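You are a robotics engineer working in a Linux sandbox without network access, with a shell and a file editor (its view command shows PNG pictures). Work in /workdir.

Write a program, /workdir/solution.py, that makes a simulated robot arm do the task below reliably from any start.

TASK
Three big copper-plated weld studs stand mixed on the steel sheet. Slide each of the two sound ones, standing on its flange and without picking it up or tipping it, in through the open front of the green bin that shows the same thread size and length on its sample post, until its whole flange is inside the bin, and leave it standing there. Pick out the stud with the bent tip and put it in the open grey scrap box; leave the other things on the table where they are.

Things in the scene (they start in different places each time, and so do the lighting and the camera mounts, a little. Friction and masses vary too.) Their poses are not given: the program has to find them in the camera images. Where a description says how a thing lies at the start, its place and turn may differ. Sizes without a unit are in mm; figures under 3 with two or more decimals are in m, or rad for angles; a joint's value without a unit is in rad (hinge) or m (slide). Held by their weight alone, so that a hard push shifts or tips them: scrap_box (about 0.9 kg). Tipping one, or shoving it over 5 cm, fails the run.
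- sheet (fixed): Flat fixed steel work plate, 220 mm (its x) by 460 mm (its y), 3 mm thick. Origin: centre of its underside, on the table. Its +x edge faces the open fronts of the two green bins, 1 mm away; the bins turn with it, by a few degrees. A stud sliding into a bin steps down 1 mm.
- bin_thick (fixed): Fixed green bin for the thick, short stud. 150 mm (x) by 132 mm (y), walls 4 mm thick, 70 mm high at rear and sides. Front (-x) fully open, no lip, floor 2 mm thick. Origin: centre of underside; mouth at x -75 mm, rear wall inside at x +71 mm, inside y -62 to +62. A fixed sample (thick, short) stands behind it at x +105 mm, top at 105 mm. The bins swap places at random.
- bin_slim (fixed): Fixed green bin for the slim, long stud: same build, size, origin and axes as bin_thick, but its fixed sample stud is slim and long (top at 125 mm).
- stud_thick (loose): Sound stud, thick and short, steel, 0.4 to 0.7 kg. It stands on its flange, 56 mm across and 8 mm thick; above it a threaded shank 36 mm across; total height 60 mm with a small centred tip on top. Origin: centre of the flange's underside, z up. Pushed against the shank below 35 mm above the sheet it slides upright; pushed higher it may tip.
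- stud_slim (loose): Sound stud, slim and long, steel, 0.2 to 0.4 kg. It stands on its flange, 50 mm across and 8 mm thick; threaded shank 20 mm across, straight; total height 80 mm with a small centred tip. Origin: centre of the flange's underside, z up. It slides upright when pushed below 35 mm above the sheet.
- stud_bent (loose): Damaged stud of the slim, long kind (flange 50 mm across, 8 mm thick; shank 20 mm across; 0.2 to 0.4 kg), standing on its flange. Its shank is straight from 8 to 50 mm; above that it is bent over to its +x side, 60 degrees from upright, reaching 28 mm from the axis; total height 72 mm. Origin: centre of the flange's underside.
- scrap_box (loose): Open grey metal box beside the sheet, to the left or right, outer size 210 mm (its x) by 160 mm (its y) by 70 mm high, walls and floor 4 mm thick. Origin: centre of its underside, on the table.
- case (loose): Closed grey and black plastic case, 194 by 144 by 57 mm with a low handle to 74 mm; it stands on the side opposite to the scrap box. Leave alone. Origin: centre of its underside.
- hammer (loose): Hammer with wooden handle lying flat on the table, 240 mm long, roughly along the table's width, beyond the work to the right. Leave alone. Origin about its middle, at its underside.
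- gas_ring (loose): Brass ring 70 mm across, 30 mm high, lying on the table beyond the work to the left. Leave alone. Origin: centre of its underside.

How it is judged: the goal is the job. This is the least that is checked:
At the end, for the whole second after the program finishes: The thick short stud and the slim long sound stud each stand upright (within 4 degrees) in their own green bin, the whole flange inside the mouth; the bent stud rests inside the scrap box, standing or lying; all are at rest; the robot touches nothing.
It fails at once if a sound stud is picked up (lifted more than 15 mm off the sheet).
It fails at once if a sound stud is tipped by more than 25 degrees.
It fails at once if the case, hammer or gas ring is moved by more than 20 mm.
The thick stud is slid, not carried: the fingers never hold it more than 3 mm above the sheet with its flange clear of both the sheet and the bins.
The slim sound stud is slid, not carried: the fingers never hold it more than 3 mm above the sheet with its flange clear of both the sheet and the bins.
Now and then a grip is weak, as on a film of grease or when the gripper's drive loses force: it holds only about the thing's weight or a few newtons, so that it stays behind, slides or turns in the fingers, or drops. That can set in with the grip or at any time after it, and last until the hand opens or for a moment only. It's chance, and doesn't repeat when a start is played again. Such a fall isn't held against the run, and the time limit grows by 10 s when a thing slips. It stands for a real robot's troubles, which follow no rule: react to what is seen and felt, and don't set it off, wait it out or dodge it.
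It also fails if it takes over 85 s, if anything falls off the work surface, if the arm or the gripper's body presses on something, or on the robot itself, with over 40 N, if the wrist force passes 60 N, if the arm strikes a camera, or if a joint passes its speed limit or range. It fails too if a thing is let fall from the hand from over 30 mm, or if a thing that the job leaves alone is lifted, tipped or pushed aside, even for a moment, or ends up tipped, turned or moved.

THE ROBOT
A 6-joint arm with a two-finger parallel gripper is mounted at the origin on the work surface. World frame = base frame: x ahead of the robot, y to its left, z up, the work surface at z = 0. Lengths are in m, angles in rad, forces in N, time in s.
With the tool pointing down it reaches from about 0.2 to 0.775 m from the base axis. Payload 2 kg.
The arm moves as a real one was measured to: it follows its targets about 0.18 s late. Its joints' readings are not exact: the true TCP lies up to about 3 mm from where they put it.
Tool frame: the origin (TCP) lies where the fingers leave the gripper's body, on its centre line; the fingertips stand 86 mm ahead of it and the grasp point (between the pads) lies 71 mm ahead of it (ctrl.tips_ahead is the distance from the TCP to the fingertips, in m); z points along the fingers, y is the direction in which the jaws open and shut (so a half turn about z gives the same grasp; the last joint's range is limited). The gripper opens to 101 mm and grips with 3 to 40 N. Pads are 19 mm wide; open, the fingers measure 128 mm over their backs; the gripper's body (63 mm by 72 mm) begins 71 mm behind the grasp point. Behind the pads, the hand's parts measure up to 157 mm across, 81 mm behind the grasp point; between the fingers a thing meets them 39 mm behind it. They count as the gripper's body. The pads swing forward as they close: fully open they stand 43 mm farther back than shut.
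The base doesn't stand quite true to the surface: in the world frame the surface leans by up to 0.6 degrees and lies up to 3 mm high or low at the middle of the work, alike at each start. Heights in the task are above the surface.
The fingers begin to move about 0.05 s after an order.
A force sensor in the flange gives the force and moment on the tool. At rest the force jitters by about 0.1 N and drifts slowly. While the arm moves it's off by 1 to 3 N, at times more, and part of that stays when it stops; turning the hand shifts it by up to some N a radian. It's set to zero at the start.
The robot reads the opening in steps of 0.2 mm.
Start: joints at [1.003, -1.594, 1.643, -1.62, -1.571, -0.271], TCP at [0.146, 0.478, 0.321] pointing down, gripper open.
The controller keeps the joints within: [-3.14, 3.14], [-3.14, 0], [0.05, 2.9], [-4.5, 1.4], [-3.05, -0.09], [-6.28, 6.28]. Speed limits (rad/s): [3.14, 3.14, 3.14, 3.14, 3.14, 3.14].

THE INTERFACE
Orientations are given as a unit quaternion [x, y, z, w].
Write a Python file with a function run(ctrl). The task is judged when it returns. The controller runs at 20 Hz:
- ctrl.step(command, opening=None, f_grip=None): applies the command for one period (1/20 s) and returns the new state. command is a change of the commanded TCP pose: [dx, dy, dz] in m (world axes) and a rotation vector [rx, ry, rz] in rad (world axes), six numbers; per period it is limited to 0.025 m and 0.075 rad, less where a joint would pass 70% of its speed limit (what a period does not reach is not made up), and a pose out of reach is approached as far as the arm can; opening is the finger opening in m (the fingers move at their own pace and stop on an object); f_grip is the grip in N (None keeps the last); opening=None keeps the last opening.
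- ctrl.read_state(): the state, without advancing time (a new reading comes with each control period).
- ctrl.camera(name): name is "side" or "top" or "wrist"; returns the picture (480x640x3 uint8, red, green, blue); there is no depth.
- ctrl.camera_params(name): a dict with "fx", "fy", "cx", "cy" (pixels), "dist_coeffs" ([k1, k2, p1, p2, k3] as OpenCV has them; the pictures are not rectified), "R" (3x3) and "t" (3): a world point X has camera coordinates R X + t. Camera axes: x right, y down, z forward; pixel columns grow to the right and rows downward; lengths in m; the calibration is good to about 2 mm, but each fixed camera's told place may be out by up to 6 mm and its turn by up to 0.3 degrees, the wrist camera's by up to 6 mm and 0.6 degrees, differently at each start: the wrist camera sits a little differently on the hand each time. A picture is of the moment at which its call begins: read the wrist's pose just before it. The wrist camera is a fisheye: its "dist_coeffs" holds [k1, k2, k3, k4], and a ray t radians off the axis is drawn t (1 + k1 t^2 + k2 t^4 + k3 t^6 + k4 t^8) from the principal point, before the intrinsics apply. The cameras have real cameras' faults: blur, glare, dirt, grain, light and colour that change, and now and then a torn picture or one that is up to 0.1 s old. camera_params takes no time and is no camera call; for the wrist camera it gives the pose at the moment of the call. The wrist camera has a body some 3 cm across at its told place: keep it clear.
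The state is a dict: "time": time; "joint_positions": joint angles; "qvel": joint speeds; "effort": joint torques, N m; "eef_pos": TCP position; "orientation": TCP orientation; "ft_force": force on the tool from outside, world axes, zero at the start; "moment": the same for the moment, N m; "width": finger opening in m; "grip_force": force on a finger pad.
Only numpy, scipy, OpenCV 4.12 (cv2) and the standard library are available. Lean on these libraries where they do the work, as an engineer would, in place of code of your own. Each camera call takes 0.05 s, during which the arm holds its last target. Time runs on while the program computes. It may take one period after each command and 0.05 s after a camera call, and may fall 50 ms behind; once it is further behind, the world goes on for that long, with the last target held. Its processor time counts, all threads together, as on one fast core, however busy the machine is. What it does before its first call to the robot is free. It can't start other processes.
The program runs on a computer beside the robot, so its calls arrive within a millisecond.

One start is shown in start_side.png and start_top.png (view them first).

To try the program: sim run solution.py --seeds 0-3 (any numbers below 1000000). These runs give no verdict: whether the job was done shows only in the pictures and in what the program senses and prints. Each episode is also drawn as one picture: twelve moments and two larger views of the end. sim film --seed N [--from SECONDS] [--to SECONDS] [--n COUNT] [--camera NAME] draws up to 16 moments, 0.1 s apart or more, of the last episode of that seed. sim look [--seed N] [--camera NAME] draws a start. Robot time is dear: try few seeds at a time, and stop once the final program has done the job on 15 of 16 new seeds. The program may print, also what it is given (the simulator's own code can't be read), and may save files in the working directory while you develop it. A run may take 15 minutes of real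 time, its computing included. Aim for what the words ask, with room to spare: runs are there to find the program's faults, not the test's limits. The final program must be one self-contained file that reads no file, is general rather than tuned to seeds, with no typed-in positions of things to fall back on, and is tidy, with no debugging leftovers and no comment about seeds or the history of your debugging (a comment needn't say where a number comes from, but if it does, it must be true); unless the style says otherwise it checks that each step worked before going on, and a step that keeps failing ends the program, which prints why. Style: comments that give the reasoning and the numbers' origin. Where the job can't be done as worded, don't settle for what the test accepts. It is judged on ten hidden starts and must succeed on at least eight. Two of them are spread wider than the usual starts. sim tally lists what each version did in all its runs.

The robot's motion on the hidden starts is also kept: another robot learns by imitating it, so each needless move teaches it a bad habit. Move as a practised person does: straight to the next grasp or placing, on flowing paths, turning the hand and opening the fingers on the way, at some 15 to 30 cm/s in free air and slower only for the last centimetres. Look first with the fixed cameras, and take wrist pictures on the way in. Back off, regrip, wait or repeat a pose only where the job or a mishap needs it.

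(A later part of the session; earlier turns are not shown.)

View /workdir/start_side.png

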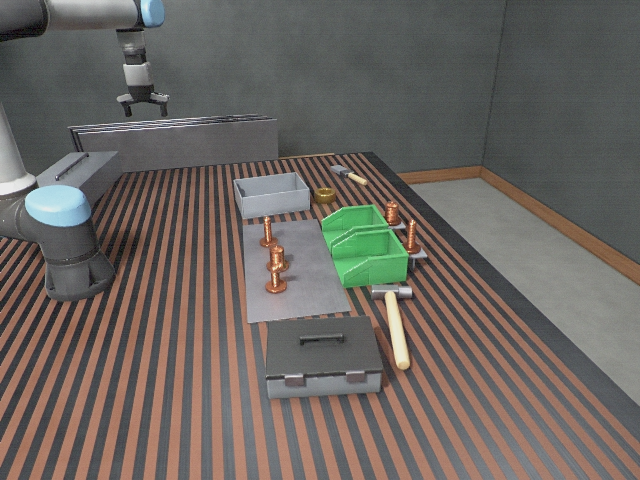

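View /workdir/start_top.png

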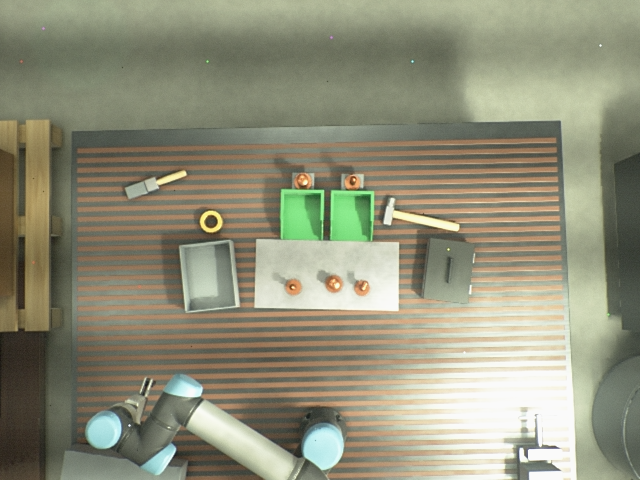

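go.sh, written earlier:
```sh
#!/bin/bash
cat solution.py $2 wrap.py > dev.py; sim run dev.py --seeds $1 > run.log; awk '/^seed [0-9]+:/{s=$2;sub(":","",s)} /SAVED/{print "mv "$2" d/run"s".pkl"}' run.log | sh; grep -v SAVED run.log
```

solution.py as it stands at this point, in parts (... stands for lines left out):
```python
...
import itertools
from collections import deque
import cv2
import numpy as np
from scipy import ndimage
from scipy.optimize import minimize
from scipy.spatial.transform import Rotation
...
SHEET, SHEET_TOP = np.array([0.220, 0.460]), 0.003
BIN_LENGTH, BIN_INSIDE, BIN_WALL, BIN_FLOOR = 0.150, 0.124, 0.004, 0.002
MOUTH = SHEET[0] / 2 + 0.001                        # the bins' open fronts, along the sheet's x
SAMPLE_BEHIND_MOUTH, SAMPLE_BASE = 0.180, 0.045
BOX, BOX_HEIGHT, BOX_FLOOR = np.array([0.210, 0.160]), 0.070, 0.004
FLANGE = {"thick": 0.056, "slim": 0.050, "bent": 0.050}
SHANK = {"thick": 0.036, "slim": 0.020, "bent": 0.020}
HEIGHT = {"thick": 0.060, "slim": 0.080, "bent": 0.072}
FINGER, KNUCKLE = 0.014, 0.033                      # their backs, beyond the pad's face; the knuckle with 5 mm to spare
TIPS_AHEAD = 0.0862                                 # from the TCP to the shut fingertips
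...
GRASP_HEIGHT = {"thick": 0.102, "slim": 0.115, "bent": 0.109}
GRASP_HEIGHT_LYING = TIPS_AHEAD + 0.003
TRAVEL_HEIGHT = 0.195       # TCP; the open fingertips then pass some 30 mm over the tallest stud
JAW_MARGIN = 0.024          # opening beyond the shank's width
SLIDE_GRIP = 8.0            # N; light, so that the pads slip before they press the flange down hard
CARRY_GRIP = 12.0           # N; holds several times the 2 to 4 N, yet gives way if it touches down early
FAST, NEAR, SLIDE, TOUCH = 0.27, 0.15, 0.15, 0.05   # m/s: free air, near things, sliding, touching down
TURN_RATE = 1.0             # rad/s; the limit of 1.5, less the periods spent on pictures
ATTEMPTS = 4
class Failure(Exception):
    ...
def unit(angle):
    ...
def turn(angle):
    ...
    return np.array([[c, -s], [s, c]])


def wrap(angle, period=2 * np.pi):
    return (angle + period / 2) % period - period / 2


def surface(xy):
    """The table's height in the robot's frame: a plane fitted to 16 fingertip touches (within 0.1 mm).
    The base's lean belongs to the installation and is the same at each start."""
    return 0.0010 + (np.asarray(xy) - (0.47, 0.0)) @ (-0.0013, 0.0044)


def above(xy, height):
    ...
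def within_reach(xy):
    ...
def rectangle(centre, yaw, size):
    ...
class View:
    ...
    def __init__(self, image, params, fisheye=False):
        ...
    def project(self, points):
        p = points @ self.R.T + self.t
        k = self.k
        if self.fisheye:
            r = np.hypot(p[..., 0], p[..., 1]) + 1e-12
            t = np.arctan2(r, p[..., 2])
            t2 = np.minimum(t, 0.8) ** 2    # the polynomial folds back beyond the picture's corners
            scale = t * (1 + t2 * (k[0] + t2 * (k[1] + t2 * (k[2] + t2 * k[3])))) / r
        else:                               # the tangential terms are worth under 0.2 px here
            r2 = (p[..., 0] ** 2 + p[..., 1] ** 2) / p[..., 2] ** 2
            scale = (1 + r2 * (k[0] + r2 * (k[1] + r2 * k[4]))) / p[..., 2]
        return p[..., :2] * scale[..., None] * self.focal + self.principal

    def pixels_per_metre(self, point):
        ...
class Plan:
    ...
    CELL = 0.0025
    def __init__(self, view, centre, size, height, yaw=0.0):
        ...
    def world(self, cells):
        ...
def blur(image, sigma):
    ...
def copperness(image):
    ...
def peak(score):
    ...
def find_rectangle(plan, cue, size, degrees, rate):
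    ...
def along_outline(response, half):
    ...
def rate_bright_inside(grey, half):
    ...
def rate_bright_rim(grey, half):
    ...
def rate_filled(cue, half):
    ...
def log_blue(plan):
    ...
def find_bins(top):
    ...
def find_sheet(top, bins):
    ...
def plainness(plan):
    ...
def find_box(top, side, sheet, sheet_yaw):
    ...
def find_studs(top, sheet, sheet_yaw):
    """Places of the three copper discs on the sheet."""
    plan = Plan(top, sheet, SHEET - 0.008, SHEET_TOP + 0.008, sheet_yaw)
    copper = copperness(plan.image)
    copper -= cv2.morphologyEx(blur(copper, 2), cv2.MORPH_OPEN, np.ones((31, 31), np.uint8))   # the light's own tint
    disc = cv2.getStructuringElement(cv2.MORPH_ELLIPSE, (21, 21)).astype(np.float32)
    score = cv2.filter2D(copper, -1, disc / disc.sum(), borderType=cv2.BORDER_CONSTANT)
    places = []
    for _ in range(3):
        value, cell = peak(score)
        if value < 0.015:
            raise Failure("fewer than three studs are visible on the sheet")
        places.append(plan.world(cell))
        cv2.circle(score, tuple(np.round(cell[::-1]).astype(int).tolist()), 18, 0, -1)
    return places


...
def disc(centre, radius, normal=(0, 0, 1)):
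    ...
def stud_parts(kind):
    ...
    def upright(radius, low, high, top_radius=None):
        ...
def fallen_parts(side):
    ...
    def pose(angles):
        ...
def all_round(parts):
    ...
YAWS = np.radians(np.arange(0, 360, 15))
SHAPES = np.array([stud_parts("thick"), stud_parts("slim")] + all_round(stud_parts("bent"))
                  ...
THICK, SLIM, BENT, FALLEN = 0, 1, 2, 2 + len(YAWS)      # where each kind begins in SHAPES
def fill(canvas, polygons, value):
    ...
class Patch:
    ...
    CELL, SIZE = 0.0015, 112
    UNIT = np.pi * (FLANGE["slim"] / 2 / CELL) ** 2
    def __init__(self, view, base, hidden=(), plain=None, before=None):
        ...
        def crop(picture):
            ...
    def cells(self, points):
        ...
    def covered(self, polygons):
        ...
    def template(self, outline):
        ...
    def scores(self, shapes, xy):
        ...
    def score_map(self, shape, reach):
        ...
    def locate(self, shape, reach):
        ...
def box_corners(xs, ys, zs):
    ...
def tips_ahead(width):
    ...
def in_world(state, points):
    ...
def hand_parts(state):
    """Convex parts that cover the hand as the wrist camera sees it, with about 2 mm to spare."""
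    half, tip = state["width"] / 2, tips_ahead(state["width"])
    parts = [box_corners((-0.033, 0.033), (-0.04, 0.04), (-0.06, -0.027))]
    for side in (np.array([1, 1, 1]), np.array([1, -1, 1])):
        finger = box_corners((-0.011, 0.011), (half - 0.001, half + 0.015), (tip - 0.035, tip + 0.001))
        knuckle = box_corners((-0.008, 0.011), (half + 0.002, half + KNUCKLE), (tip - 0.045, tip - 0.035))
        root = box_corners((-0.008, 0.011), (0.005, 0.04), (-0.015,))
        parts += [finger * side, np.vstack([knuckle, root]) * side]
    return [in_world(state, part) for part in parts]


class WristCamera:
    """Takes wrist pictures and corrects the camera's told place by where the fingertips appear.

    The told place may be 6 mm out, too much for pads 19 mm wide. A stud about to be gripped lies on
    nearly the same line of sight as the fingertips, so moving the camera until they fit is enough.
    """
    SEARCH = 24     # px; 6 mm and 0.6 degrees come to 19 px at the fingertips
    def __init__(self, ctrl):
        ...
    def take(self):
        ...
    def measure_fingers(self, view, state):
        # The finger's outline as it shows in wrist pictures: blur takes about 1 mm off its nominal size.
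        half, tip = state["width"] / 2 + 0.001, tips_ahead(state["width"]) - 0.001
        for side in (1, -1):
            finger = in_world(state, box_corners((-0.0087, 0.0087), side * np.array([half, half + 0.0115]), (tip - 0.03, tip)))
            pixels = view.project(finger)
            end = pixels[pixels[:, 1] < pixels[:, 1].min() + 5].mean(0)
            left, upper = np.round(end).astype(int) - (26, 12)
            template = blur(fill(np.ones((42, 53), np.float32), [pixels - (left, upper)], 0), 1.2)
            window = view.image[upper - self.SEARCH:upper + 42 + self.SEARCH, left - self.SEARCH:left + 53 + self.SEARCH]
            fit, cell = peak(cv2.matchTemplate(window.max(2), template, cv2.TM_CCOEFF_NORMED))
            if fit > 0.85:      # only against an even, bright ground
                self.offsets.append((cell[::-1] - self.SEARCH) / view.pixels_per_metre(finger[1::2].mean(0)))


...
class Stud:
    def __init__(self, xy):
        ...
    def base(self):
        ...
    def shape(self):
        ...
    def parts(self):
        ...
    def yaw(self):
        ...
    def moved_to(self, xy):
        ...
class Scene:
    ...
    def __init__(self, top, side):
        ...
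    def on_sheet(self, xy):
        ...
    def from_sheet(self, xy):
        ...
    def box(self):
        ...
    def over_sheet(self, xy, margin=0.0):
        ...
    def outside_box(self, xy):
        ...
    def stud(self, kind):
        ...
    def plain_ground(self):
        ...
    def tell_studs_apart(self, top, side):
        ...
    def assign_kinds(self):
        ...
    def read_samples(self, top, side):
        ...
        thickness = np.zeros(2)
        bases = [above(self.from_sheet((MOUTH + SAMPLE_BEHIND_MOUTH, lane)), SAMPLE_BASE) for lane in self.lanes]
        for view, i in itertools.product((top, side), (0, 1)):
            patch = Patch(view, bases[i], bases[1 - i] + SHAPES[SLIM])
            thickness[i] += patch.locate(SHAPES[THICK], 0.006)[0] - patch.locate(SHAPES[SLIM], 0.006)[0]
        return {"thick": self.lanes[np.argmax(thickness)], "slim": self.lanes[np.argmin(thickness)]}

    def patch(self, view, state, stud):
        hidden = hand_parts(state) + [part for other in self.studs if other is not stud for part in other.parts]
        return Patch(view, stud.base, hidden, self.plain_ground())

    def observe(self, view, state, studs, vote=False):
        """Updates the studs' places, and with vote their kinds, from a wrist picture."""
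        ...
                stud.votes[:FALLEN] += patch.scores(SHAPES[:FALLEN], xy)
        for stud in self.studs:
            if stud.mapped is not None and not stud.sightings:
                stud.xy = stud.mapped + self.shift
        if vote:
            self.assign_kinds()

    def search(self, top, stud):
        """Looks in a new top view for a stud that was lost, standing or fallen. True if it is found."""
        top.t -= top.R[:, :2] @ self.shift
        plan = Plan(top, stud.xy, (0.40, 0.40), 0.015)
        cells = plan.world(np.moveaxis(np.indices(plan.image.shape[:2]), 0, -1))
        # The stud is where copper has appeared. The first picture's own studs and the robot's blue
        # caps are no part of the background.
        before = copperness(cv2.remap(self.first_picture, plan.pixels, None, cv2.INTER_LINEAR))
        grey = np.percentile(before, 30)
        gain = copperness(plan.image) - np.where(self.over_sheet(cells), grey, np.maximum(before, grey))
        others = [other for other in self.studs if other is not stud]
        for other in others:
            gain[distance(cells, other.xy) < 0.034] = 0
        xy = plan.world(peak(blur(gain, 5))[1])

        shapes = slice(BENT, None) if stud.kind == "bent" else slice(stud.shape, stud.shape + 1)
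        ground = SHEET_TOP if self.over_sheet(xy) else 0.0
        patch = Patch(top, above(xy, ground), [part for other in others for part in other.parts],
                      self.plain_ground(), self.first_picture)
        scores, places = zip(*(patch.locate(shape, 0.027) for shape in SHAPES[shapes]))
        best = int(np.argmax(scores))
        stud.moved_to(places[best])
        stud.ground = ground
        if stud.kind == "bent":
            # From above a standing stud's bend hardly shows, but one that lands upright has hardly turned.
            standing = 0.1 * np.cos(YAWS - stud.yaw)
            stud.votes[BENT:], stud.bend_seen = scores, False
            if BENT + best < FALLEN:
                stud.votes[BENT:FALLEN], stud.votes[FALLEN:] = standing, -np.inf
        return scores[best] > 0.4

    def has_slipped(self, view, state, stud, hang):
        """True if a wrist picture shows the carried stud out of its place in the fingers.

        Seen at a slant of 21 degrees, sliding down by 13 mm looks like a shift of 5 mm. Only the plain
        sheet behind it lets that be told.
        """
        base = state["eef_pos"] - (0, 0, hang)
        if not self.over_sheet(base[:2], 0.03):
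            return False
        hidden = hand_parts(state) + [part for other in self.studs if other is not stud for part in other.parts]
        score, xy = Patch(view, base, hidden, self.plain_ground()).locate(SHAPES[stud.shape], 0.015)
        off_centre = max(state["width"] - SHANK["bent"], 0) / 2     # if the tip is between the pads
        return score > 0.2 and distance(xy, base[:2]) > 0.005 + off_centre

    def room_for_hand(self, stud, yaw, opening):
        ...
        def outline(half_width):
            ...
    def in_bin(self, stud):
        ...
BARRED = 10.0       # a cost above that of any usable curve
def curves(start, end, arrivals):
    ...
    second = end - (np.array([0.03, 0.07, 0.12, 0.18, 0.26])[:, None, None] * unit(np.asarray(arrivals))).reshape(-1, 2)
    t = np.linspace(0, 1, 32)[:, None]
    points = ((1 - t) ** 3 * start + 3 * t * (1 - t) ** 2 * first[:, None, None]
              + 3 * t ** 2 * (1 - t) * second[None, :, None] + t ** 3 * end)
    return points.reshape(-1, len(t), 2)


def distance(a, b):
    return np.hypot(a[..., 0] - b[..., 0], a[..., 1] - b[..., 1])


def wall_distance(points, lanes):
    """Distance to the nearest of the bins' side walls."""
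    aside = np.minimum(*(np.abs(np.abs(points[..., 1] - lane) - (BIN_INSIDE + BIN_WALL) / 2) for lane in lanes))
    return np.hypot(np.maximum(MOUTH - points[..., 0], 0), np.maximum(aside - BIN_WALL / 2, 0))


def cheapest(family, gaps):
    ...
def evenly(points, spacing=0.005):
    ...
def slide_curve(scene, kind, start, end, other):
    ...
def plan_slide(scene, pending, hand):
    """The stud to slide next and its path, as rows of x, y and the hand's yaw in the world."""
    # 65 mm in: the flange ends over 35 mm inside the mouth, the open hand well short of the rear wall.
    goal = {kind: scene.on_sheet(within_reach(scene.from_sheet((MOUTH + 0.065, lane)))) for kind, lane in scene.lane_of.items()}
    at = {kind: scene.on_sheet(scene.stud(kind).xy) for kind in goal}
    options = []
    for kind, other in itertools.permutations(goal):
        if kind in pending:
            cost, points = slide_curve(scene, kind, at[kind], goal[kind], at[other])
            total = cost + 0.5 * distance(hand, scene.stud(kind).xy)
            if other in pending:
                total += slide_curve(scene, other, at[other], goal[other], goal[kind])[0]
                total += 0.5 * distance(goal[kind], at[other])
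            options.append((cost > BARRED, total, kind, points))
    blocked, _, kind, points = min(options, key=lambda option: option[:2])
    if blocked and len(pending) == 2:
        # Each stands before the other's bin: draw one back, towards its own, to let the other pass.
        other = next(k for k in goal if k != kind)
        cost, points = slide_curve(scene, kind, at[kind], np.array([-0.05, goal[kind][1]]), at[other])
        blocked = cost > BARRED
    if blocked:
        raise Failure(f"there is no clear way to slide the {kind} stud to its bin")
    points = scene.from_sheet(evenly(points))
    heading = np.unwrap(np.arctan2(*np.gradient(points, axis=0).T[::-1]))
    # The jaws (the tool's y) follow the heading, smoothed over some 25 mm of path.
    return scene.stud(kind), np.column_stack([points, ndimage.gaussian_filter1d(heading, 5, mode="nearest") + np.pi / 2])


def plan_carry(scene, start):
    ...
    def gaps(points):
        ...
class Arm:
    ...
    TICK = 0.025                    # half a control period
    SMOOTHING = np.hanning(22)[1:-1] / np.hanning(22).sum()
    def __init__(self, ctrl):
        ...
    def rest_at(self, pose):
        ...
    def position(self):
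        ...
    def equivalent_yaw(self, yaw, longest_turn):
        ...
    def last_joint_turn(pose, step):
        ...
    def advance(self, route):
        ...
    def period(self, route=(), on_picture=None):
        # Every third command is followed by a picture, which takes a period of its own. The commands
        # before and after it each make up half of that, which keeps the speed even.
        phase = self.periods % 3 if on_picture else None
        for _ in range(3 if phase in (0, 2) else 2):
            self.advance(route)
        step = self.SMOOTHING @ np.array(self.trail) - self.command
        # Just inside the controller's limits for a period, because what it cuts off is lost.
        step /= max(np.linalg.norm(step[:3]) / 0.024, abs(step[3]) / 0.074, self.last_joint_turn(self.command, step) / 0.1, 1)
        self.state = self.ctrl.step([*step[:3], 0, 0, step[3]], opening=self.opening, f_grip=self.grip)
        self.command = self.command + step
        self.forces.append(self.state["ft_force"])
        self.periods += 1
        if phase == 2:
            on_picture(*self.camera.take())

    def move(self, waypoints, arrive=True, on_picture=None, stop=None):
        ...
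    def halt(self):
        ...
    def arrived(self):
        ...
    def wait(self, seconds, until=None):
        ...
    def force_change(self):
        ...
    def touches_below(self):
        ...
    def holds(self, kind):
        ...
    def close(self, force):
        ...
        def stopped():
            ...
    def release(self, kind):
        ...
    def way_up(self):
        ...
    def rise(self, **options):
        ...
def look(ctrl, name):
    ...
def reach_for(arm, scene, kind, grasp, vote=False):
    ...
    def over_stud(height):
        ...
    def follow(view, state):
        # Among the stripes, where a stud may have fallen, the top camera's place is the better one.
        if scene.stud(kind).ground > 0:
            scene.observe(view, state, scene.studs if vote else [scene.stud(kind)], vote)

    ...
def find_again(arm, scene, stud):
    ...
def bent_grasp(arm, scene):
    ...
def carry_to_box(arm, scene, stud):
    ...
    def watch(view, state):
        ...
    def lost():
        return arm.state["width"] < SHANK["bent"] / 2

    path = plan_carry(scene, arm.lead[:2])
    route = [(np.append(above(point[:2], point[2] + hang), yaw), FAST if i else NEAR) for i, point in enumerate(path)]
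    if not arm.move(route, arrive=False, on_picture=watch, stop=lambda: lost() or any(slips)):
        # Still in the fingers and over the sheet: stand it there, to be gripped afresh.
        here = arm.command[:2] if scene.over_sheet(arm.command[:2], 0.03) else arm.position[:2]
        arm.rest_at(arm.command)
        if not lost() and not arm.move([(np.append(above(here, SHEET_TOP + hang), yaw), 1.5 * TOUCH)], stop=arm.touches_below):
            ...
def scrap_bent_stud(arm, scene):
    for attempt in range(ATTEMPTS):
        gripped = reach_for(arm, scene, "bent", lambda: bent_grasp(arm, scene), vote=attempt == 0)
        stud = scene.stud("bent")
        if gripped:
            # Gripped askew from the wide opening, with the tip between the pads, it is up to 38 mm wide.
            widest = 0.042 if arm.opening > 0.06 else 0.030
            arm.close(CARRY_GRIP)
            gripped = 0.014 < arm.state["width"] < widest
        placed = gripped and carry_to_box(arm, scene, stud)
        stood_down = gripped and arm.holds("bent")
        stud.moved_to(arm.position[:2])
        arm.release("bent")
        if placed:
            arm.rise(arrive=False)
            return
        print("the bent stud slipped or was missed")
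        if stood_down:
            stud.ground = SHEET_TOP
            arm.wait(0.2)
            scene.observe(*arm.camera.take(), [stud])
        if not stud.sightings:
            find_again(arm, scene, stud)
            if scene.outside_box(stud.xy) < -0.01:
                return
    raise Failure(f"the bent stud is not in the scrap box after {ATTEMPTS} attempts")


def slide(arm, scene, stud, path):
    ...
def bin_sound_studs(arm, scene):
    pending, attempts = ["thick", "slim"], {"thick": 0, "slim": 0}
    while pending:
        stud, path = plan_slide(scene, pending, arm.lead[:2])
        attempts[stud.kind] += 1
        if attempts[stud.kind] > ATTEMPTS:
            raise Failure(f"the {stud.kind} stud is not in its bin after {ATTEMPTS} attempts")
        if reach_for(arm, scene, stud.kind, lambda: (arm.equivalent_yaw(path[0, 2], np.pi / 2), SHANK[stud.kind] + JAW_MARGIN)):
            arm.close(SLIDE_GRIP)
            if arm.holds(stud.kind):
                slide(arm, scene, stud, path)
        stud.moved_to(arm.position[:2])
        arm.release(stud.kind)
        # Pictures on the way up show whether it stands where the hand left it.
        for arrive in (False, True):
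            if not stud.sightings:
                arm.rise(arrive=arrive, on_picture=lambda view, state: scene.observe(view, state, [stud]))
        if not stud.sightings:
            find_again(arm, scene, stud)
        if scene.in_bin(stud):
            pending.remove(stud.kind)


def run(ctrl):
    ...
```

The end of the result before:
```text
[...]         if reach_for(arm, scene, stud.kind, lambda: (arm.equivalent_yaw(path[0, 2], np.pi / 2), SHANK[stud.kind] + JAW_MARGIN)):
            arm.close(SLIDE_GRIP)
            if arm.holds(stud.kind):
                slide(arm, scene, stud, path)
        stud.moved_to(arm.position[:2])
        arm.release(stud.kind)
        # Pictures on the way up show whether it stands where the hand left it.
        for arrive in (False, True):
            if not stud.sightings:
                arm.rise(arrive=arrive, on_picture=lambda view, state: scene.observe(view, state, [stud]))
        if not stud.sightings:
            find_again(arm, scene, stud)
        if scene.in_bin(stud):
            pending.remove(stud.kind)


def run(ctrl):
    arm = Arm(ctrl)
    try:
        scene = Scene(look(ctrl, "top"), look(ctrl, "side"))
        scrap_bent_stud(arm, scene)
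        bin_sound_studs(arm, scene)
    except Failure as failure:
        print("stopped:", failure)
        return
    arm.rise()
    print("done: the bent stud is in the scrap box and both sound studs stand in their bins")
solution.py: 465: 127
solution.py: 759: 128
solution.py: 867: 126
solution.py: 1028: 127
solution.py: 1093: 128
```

```bash
cd /workdir; python3 - <<'E'
s=open('solution.py').read()
def rep(a,b,n=1):
    global s
    assert s.count(a)==n,a
    s=s.replace(a,b)
def cut(a,b,new):
    global s
    i=s.index(a); j=s.index(b,i); s=s[:i]+new+s[j:]
cut("    def patch(self","    def search(",'''    def patch(self, view, state, stud, base):
        hidden = hand_parts(state) + [part for other in self.studs if other is not stud for part in other.parts]
        return Patch(view, base, hidden, self.plain_ground())

    def observe(self, view, state, kind, vote=False):
        """Updates the place of the stud of a kind from a wrist picture; with vote, all studs' kinds too."""
        for stud in self.studs if vote else [self.stud(kind)]:
            offset = view.R @ stud.base + view.t
            if np.any(np.abs(offset[:2]) > offset[2] * np.array([0.72, 0.52])):     # outside the picture
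                continue
            patch = self.patch(view, state, stud, stud.base)
            score, xy = patch.locate(SHAPES[stud.shape], 0.024)
            flange = patch.covered([patch.cells(np.append(xy, stud.base[2]) + SHAPES[stud.shape, 0])])
            if score < 0.4 or patch.known[flange].mean() < 0.75:
                continue
            stud.sightings.append(xy)
            if stud.mapped is not None:
                self.shifts.append(xy - stud.mapped)
                self.shift = np.median(self.shifts, axis=0)
            if vote:
                stud.votes[:FALLEN] += patch.scores(SHAPES[:FALLEN], xy)
        if vote:
            self.assign_kinds()
        # The other studs are only glimpsed in passing; the shifted map places them better.
        for stud in self.studs:
            if stud.kind == kind and stud.sightings:
                stud.xy = np.median(stud.sightings, axis=0)
            elif stud.mapped is not None:
                stud.xy = stud.mapped + self.shift

''')
rep('''        hidden = hand_parts(state) + [part for other in self.studs if other is not stud for part in other.parts]
        score, xy = Patch(view, base, hidden, self.plain_ground()).locate''','''        score, xy = self.patch(view, state, stud, base).locate''')
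rep("scene.observe(view, state, scene.studs if vote else [scene.stud(kind)], vote)","scene.observe(view, state, kind, vote)")
rep("scene.observe(*arm.camera.take(), [stud])",'scene.observe(*arm.camera.take(), "bent")')
rep("scene.observe(view, state, [stud])","scene.observe(view, state, stud.kind)")
rep("ground = SHEET_TOP if self.over_sheet(xy) else 0.0",'ground = 0.0 if stud.kind == "bent" and not self.over_sheet(xy) else SHEET_TOP')
rep("come to 19 px","come to some 18 px")
rep("with about 2 mm to spare","with a little to spare")
rep("under 0.2 px here","under 0.2 px over the work")
rep('''def distance(a, b):
    return np.hypot(a[..., 0] - b[..., 0], a[..., 1] - b[..., 1])


''','')
rep('''def surface(xy):''','''def distance(a, b):
    """Distance in the level plane."""
    return np.hypot(a[..., 0] - b[..., 0], a[..., 1] - b[..., 1])


def surface(xy):''')
rep('''    disc = cv2.getStructuringElement(cv2.MORPH_ELLIPSE, (21, 21)).astype(np.float32)
    score = cv2.filter2D(copper, -1, disc / disc.sum(),''','''    flange = cv2.getStructuringElement(cv2.MORPH_ELLIPSE, (21, 21)).astype(np.float32)
    score = cv2.filter2D(copper, -1, flange / flange.sum(),''')
rep('''            finger = in_world(state, box_corners((-0.0087, 0.0087), side * np.array([half, half + 0.0115]), (tip - 0.03, tip)))
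''','''            faces = side * np.array([half, half + 0.0115])
            finger = in_world(state, box_corners((-0.0087, 0.0087), faces, (tip - 0.03, tip)))
''')
rep('''(MOUTH + 0.065, lane)))) for kind, lane in scene.lane_of.items()}''','''(MOUTH + 0.065, lane))))
            for kind, lane in scene.lane_of.items()}''')
rep('''abs(step[3]) / 0.074, self.last''','''abs(step[3]) / 0.074,
                    self.last''')
rep('''        if not lost() and not arm.move([(np.append(above(here, SHEET_TOP + hang), yaw), 1.5 * TOUCH)], stop=arm.touches_below):''','''        standing = np.append(above(here, SHEET_TOP + hang), yaw)
        if not lost() and not arm.move([(standing, 1.5 * TOUCH)], stop=arm.touches_below):''')
rep('''        if reach_for(arm, scene, stud.kind, lambda: (arm.equivalent_yaw(path[0, 2], np.pi / 2), SHANK[stud.kind] + JAW_MARGIN)):''','''        grasp = arm.equivalent_yaw(path[0, 2], np.pi / 2), SHANK[stud.kind] + JAW_MARGIN
        if reach_for(arm, scene, stud.kind, lambda: grasp):''')
open('solution.py','w').write(s)
import pickle
h=open('hook.py').read(); h=h[:h.rindex('MODES=')]
P=pickle.load(open('d/s19.pkl','rb'))['top'][1]; Q=pickle.load(open('d/s17.pkl','rb'))['top'][1]
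open('hook.py','w').write(h+"MODES=%r\n"%{'0.03897':('sag',0,.004,4,.016),'0.02492':('sag',.03,.015,2,.002)})
E
./go.sh 8-9 hook.py
```

```text
seed 8: ran (19.81 s, 0.11 s of it while the program computed)
  peaks (forces smoothed over 0.04 s; joint_speed as a share of its limit): {'wrist_N': 20.43, 'joint_speed': 0.48}
  printed:
    4.66 reach_for (True, 'bent', [-0.035, -0.152], 'n', 5, 'spread', [0.2, 0.4], 'yaw', 45, 'shape', 5, 'cal', 25, 'bentvote', [-0.02, 2.48])
    FAULT 5.41 [-0.001  0.002  0.006]
    8.06 carry_to_box (np.True_, 0.0216)
    10.76 reach_for (True, 'thick', [-0.006, 0.091], 'n', 5, 'spread', [0.3, 0.1], 'yaw', 91, 'shape', 0, 'cal', 25, 'bentvote', [-0.02, 2.48])
    13.01 slide (None, 0.0355, 190)
    13.61 in_bin thick [66.2 -0.3] 2
    15.46 reach_for (True, 'slim', [0.06, -0.04], 'n', 5, 'spread', [0.2, 0.3], 'yaw', 56, 'shape', 1, 'cal', 25, 'bentvote', [-0.02, 2.48])
    17.36 slide (None, 0.0194, 135)
    17.91 in_bin slim [63.6 -0.7] 2
    done: the bent stud is in the scrap box and both sound studs stand in their bins
    held 0.4/0.53 0.2/0.54 0.2/0.55 11.9/0.45 5.6/0.39 5.8/0.40 5.8/0.40 4.2/0.50 4.3/0.47
seed 9: ran (23.1 s, 0.1 s of it while the program computed)
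  peaks (forces smoothed over 0.04 s; joint_speed as a share of its limit): {'wrist_N': 22.44, 'joint_speed': 0.44}
  printed:
    4.25 reach_for (True, 'bent', [-0.022, 0.046], 'n', 5, 'spread', [0.1, 1.2], 'yaw', 89, 'shape', 20, 'cal', 18, 'bentvote', [-0.01, 0.6])
    FAULT 5.3 [ 0.013 -0.036  0.02 ]
    5.55 carry_to_box (False, 0.0192)
    the bent stud slipped or was missed
    6.75 reach_for (True, 'bent', [-0.004, -0.008], 'n', 5, 'spread', [0.1, 0.2], 'yaw', 89, 'shape', 20, 'cal', 24, 'bentvote', [-0.01, 0.6])
    9.95 carry_to_box (True, 0.0194)
    12.45 reach_for (True, 'slim', [-0.055, -0.182], 'n', 5, 'spread', [1.4, 2.6], 'yaw', 126, 'shape', 1, 'cal', 24, 'bentvote', [-0.01, 0.6])
    15.20 slide (None, 0.0194, 260)
    15.70 in_bin slim [63.  -1.8] 1
    18.30 reach_for (True, 'thick', [0.037, 0.17], 'n', 5, 'spread', [0.9, 0.7], 'yaw', 25, 'shape', 0, 'cal', 24, 'bentvote', [-0.01, 0.6])
    20.60 slide (None, 0.0358, 180)
    21.20 in_bin thick [66.3 -2.4] 2
    done: the bent stud is in the scrap box and both sound studs stand in their bins
    held 1.4/0.71 2.1/0.68 7.3/0.67 1.0/0.72 1.1/0.72 1.1/0.72 1.1/0.71 0.8/0.62 1.2/0.56
seed 8 drawn, picture: /workdir/pics/film_54_8.png
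seed 9 drawn, picture: /workdir/pics/film_54_9.png
2 run
```

```bash
cd /workdir; sim run solution.py --seeds 1000-1015 | tee final.log | grep -v drawn; cat > ends.py <<'E'
import cv2,numpy as np,re,sys
F=re.findall(r'seed (\d+) drawn, picture: (\S+)',open(sys.argv[1]).read()); T=[]
for s,f in F:
    im=cv2.imread(f); w=cv2.resize(im[675:,:600],(267,200),interpolation=cv2.INTER_AREA); t=im[800:1000,690:1110]; sd=cv2.resize(im[500:650,970:1150],(240,200),interpolation=cv2.INTER_CUBIC)
    x=np.hstack([w,t,sd]); cv2.putText(x,s,(5,18),0,.6,(0,255,255),2); T.append(x)
for k in range(0,len(T),8): cv2.imwrite('ab'[k//8]+'.png',np.vstack([np.hstack(T[i:i+2]) for i in range(k,min(k+8,len(T)),2)]))
E
python3 ends.py final.log
```

View /workdir/a.png

View /workdir/b.png

```text
seed 1000: ran (22.37 s, 0.12 s of it while the program computed)
  peaks (forces smoothed over 0.04 s; joint_speed as a share of its limit): {'wrist_N': 9.7, 'joint_speed': 0.4}
  printed:
    done: the bent stud is in the scrap box and both sound studs stand in their bins
seed 1001: ran (1.6 s)
  peaks (forces smoothed over 0.04 s; joint_speed as a share of its limit): {'wrist_N': 0.03, 'joint_speed': 0.0}
  printed:
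    stopped: the two green bins are not visible from above
seed 1002: ran (21.68 s, 0.13 s of it while the program computed)
  peaks (forces smoothed over 0.04 s; joint_speed as a share of its limit): {'wrist_N': 7.97, 'joint_speed': 0.4}
  printed:
    done: the bent stud is in the scrap box and both sound studs stand in their bins
seed 1003: ran (21.67 s, 0.12 s of it while the program computed)
  peaks (forces smoothed over 0.04 s; joint_speed as a share of its limit): {'wrist_N': 7.07, 'joint_speed': 0.36}
  printed:
    done: the bent stud is in the scrap box and both sound studs stand in their bins
seed 1004: ran (21.12 s, 0.12 s of it while the program computed)
  peaks (forces smoothed over 0.04 s; joint_speed as a share of its limit): {'wrist_N': 27.55, 'joint_speed': 0.35}
  printed:
    done: the bent stud is in the scrap box and both sound studs stand in their bins
seed 1005: ran (22.7 s, 0.1 s of it while the program computed)
  peaks (forces smoothed over 0.04 s; joint_speed as a share of its limit): {'wrist_N': 8.15, 'joint_speed': 0.38}
  printed:
    done: the bent stud is in the scrap box and both sound studs stand in their bins
seed 1006: ran (22.36 s, 0.11 s of it while the program computed)
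  peaks (forces smoothed over 0.04 s; joint_speed as a share of its limit): {'wrist_N': 24.52, 'joint_speed': 0.38}
  printed:
    done: the bent stud is in the scrap box and both sound studs stand in their bins
seed 1007: ran (21.06 s, 0.11 s of it while the program computed)
  peaks (forces smoothed over 0.04 s; joint_speed as a share of its limit): {'wrist_N': 10.95, 'joint_speed': 0.48}
  printed:
    done: the bent stud is in the scrap box and both sound studs stand in their bins
seed 1008: ran (42.8 s, 0.15 s of it while the program computed)
  peaks (forces smoothed over 0.04 s; joint_speed as a share of its limit): {'wrist_N': 33.39, 'joint_speed': 0.44}
  printed:
    looking for the thick stud
    looking for the thick stud
    done: the bent stud is in the scrap box and both sound studs stand in their bins
seed 1009: ran (22.61 s, 0.11 s of it while the program computed)
  peaks (forces smoothed over 0.04 s; joint_speed as a share of its limit): {'wrist_N': 7.76, 'joint_speed': 0.37}
  printed:
    done: the bent stud is in the scrap box and both sound studs stand in their bins
seed 1010: ran (22.26 s, 0.11 s of it while the program computed)
  peaks (forces smoothed over 0.04 s; joint_speed as a share of its limit): {'wrist_N': 8.22, 'joint_speed': 0.44}
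  printed:
    done: the bent stud is in the scrap box and both sound studs stand in their bins
seed 1011: ran (20.26 s, 0.11 s of it while the program computed)
  peaks (forces smoothed over 0.04 s; joint_speed as a share of its limit): {'wrist_N': 6.89, 'joint_speed': 0.44}
  printed:
    done: the bent stud is in the scrap box and both sound studs stand in their bins
seed 1012: ran (24.92 s, 0.23 s of it while the program computed)
  peaks (forces smoothed over 0.04 s; joint_speed as a share of its limit): {'wrist_N': 7.76, 'joint_speed': 0.38}
  printed:
    done: the bent stud is in the scrap box and both sound studs stand in their bins
seed 1013: ran (20.45 s, 0.1 s of it while the program computed)
  peaks (forces smoothed over 0.04 s; joint_speed as a share of its limit): {'wrist_N': 7.62, 'joint_speed': 0.43}
  printed:
    done: the bent stud is in the scrap box and both sound studs stand in their bins
seed 1014: ran (23.33 s, 0.18 s of it while the program computed)
  peaks (forces smoothed over 0.04 s; joint_speed as a share of its limit): {'wrist_N': 8.18, 'joint_speed': 0.48}
  printed:
    done: the bent stud is in the scrap box and both sound studs stand in their bins
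seed 1015: ran (21.23 s, 0.13 s of it while the program computed)
  peaks (forces smoothed over 0.04 s; joint_speed as a share of its limit): {'wrist_N': 8.68, 'joint_speed': 0.48}
  printed:
    done: the bent stud is in the scrap box and both sound studs stand in their bins
16 run
Traceback (most recent call last):
  File "/workdir/ends.py", line 6, in <module>
    for k in range(0,len(T),8): cv2.imwrite('ab'[k//8]+'.png',np.vstack([np.hstack(T[i:i+2]) for i in range(k,min(k+8,len(T)),2)]))
                                                              ~~~~~~~~~^^^^^^^^^^^^^^^^^^^^^^^^^^^^^^^^^^^^^^^^^^^^^^^^^^^^^^^^^^^
ValueError: all the input array dimensions except for the concatenation axis must match exactly, but along dimension 1, the array at index 0 has size 1854 and the array at index 3 has size 927
```

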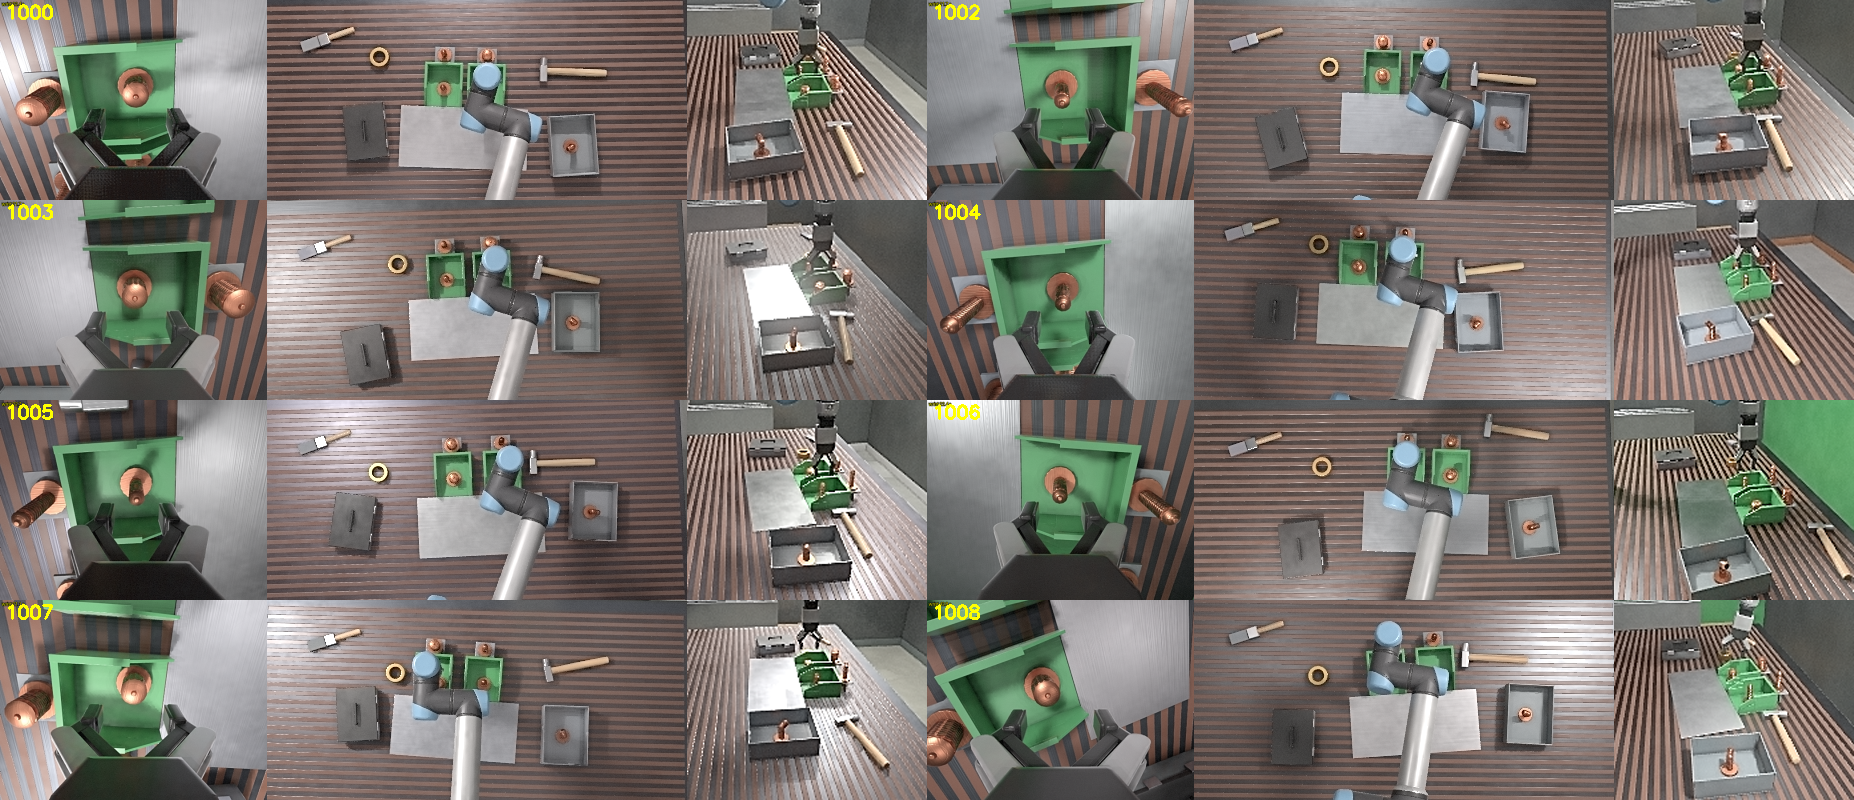

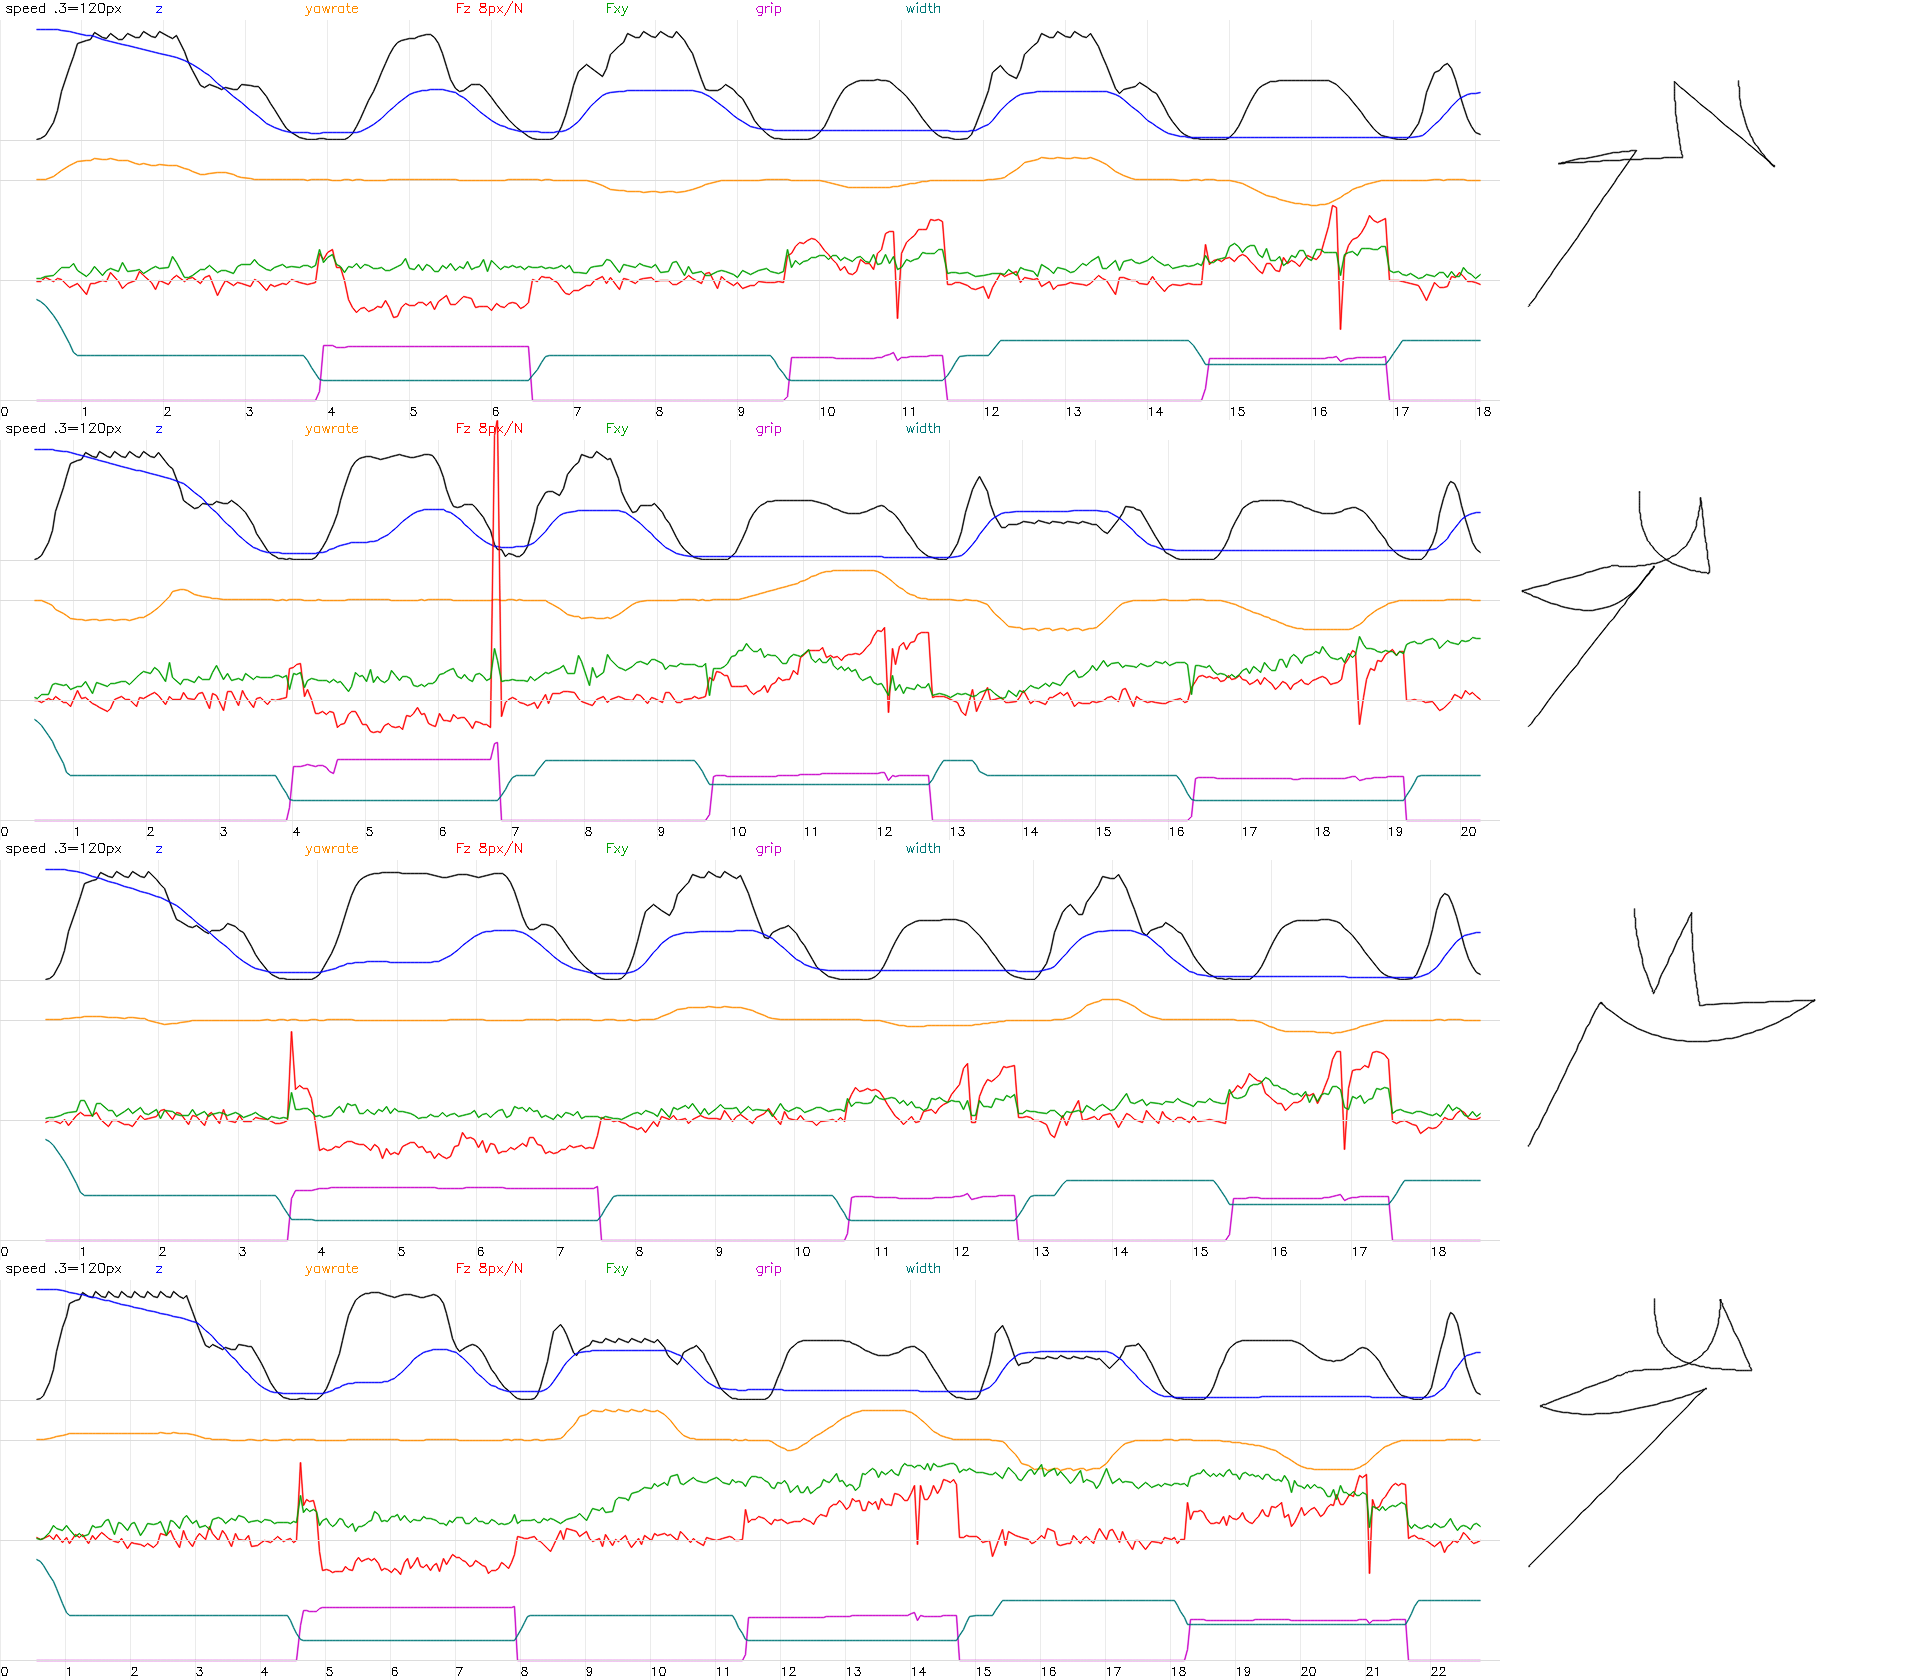

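```bash
cd /workdir; grep drawn final.log | sed -n '8p'; sim look --seed 1001 --camera top; sim film --seed 1008 --from 12 --to 42 --n 16 --camera wrist; ls -t pics | head -3
```

```text
seed 1008 drawn, picture: /workdir/pics/film_70_1008.png
picture: /workdir/pics/look_14.png
picture: /workdir/pics/part_2_1008.png
part_2_1008.png
look_14.png
film_70_1015.png
```

View /workdir/pics/look_14.png

View /workdir/pics/part_2_1008.png

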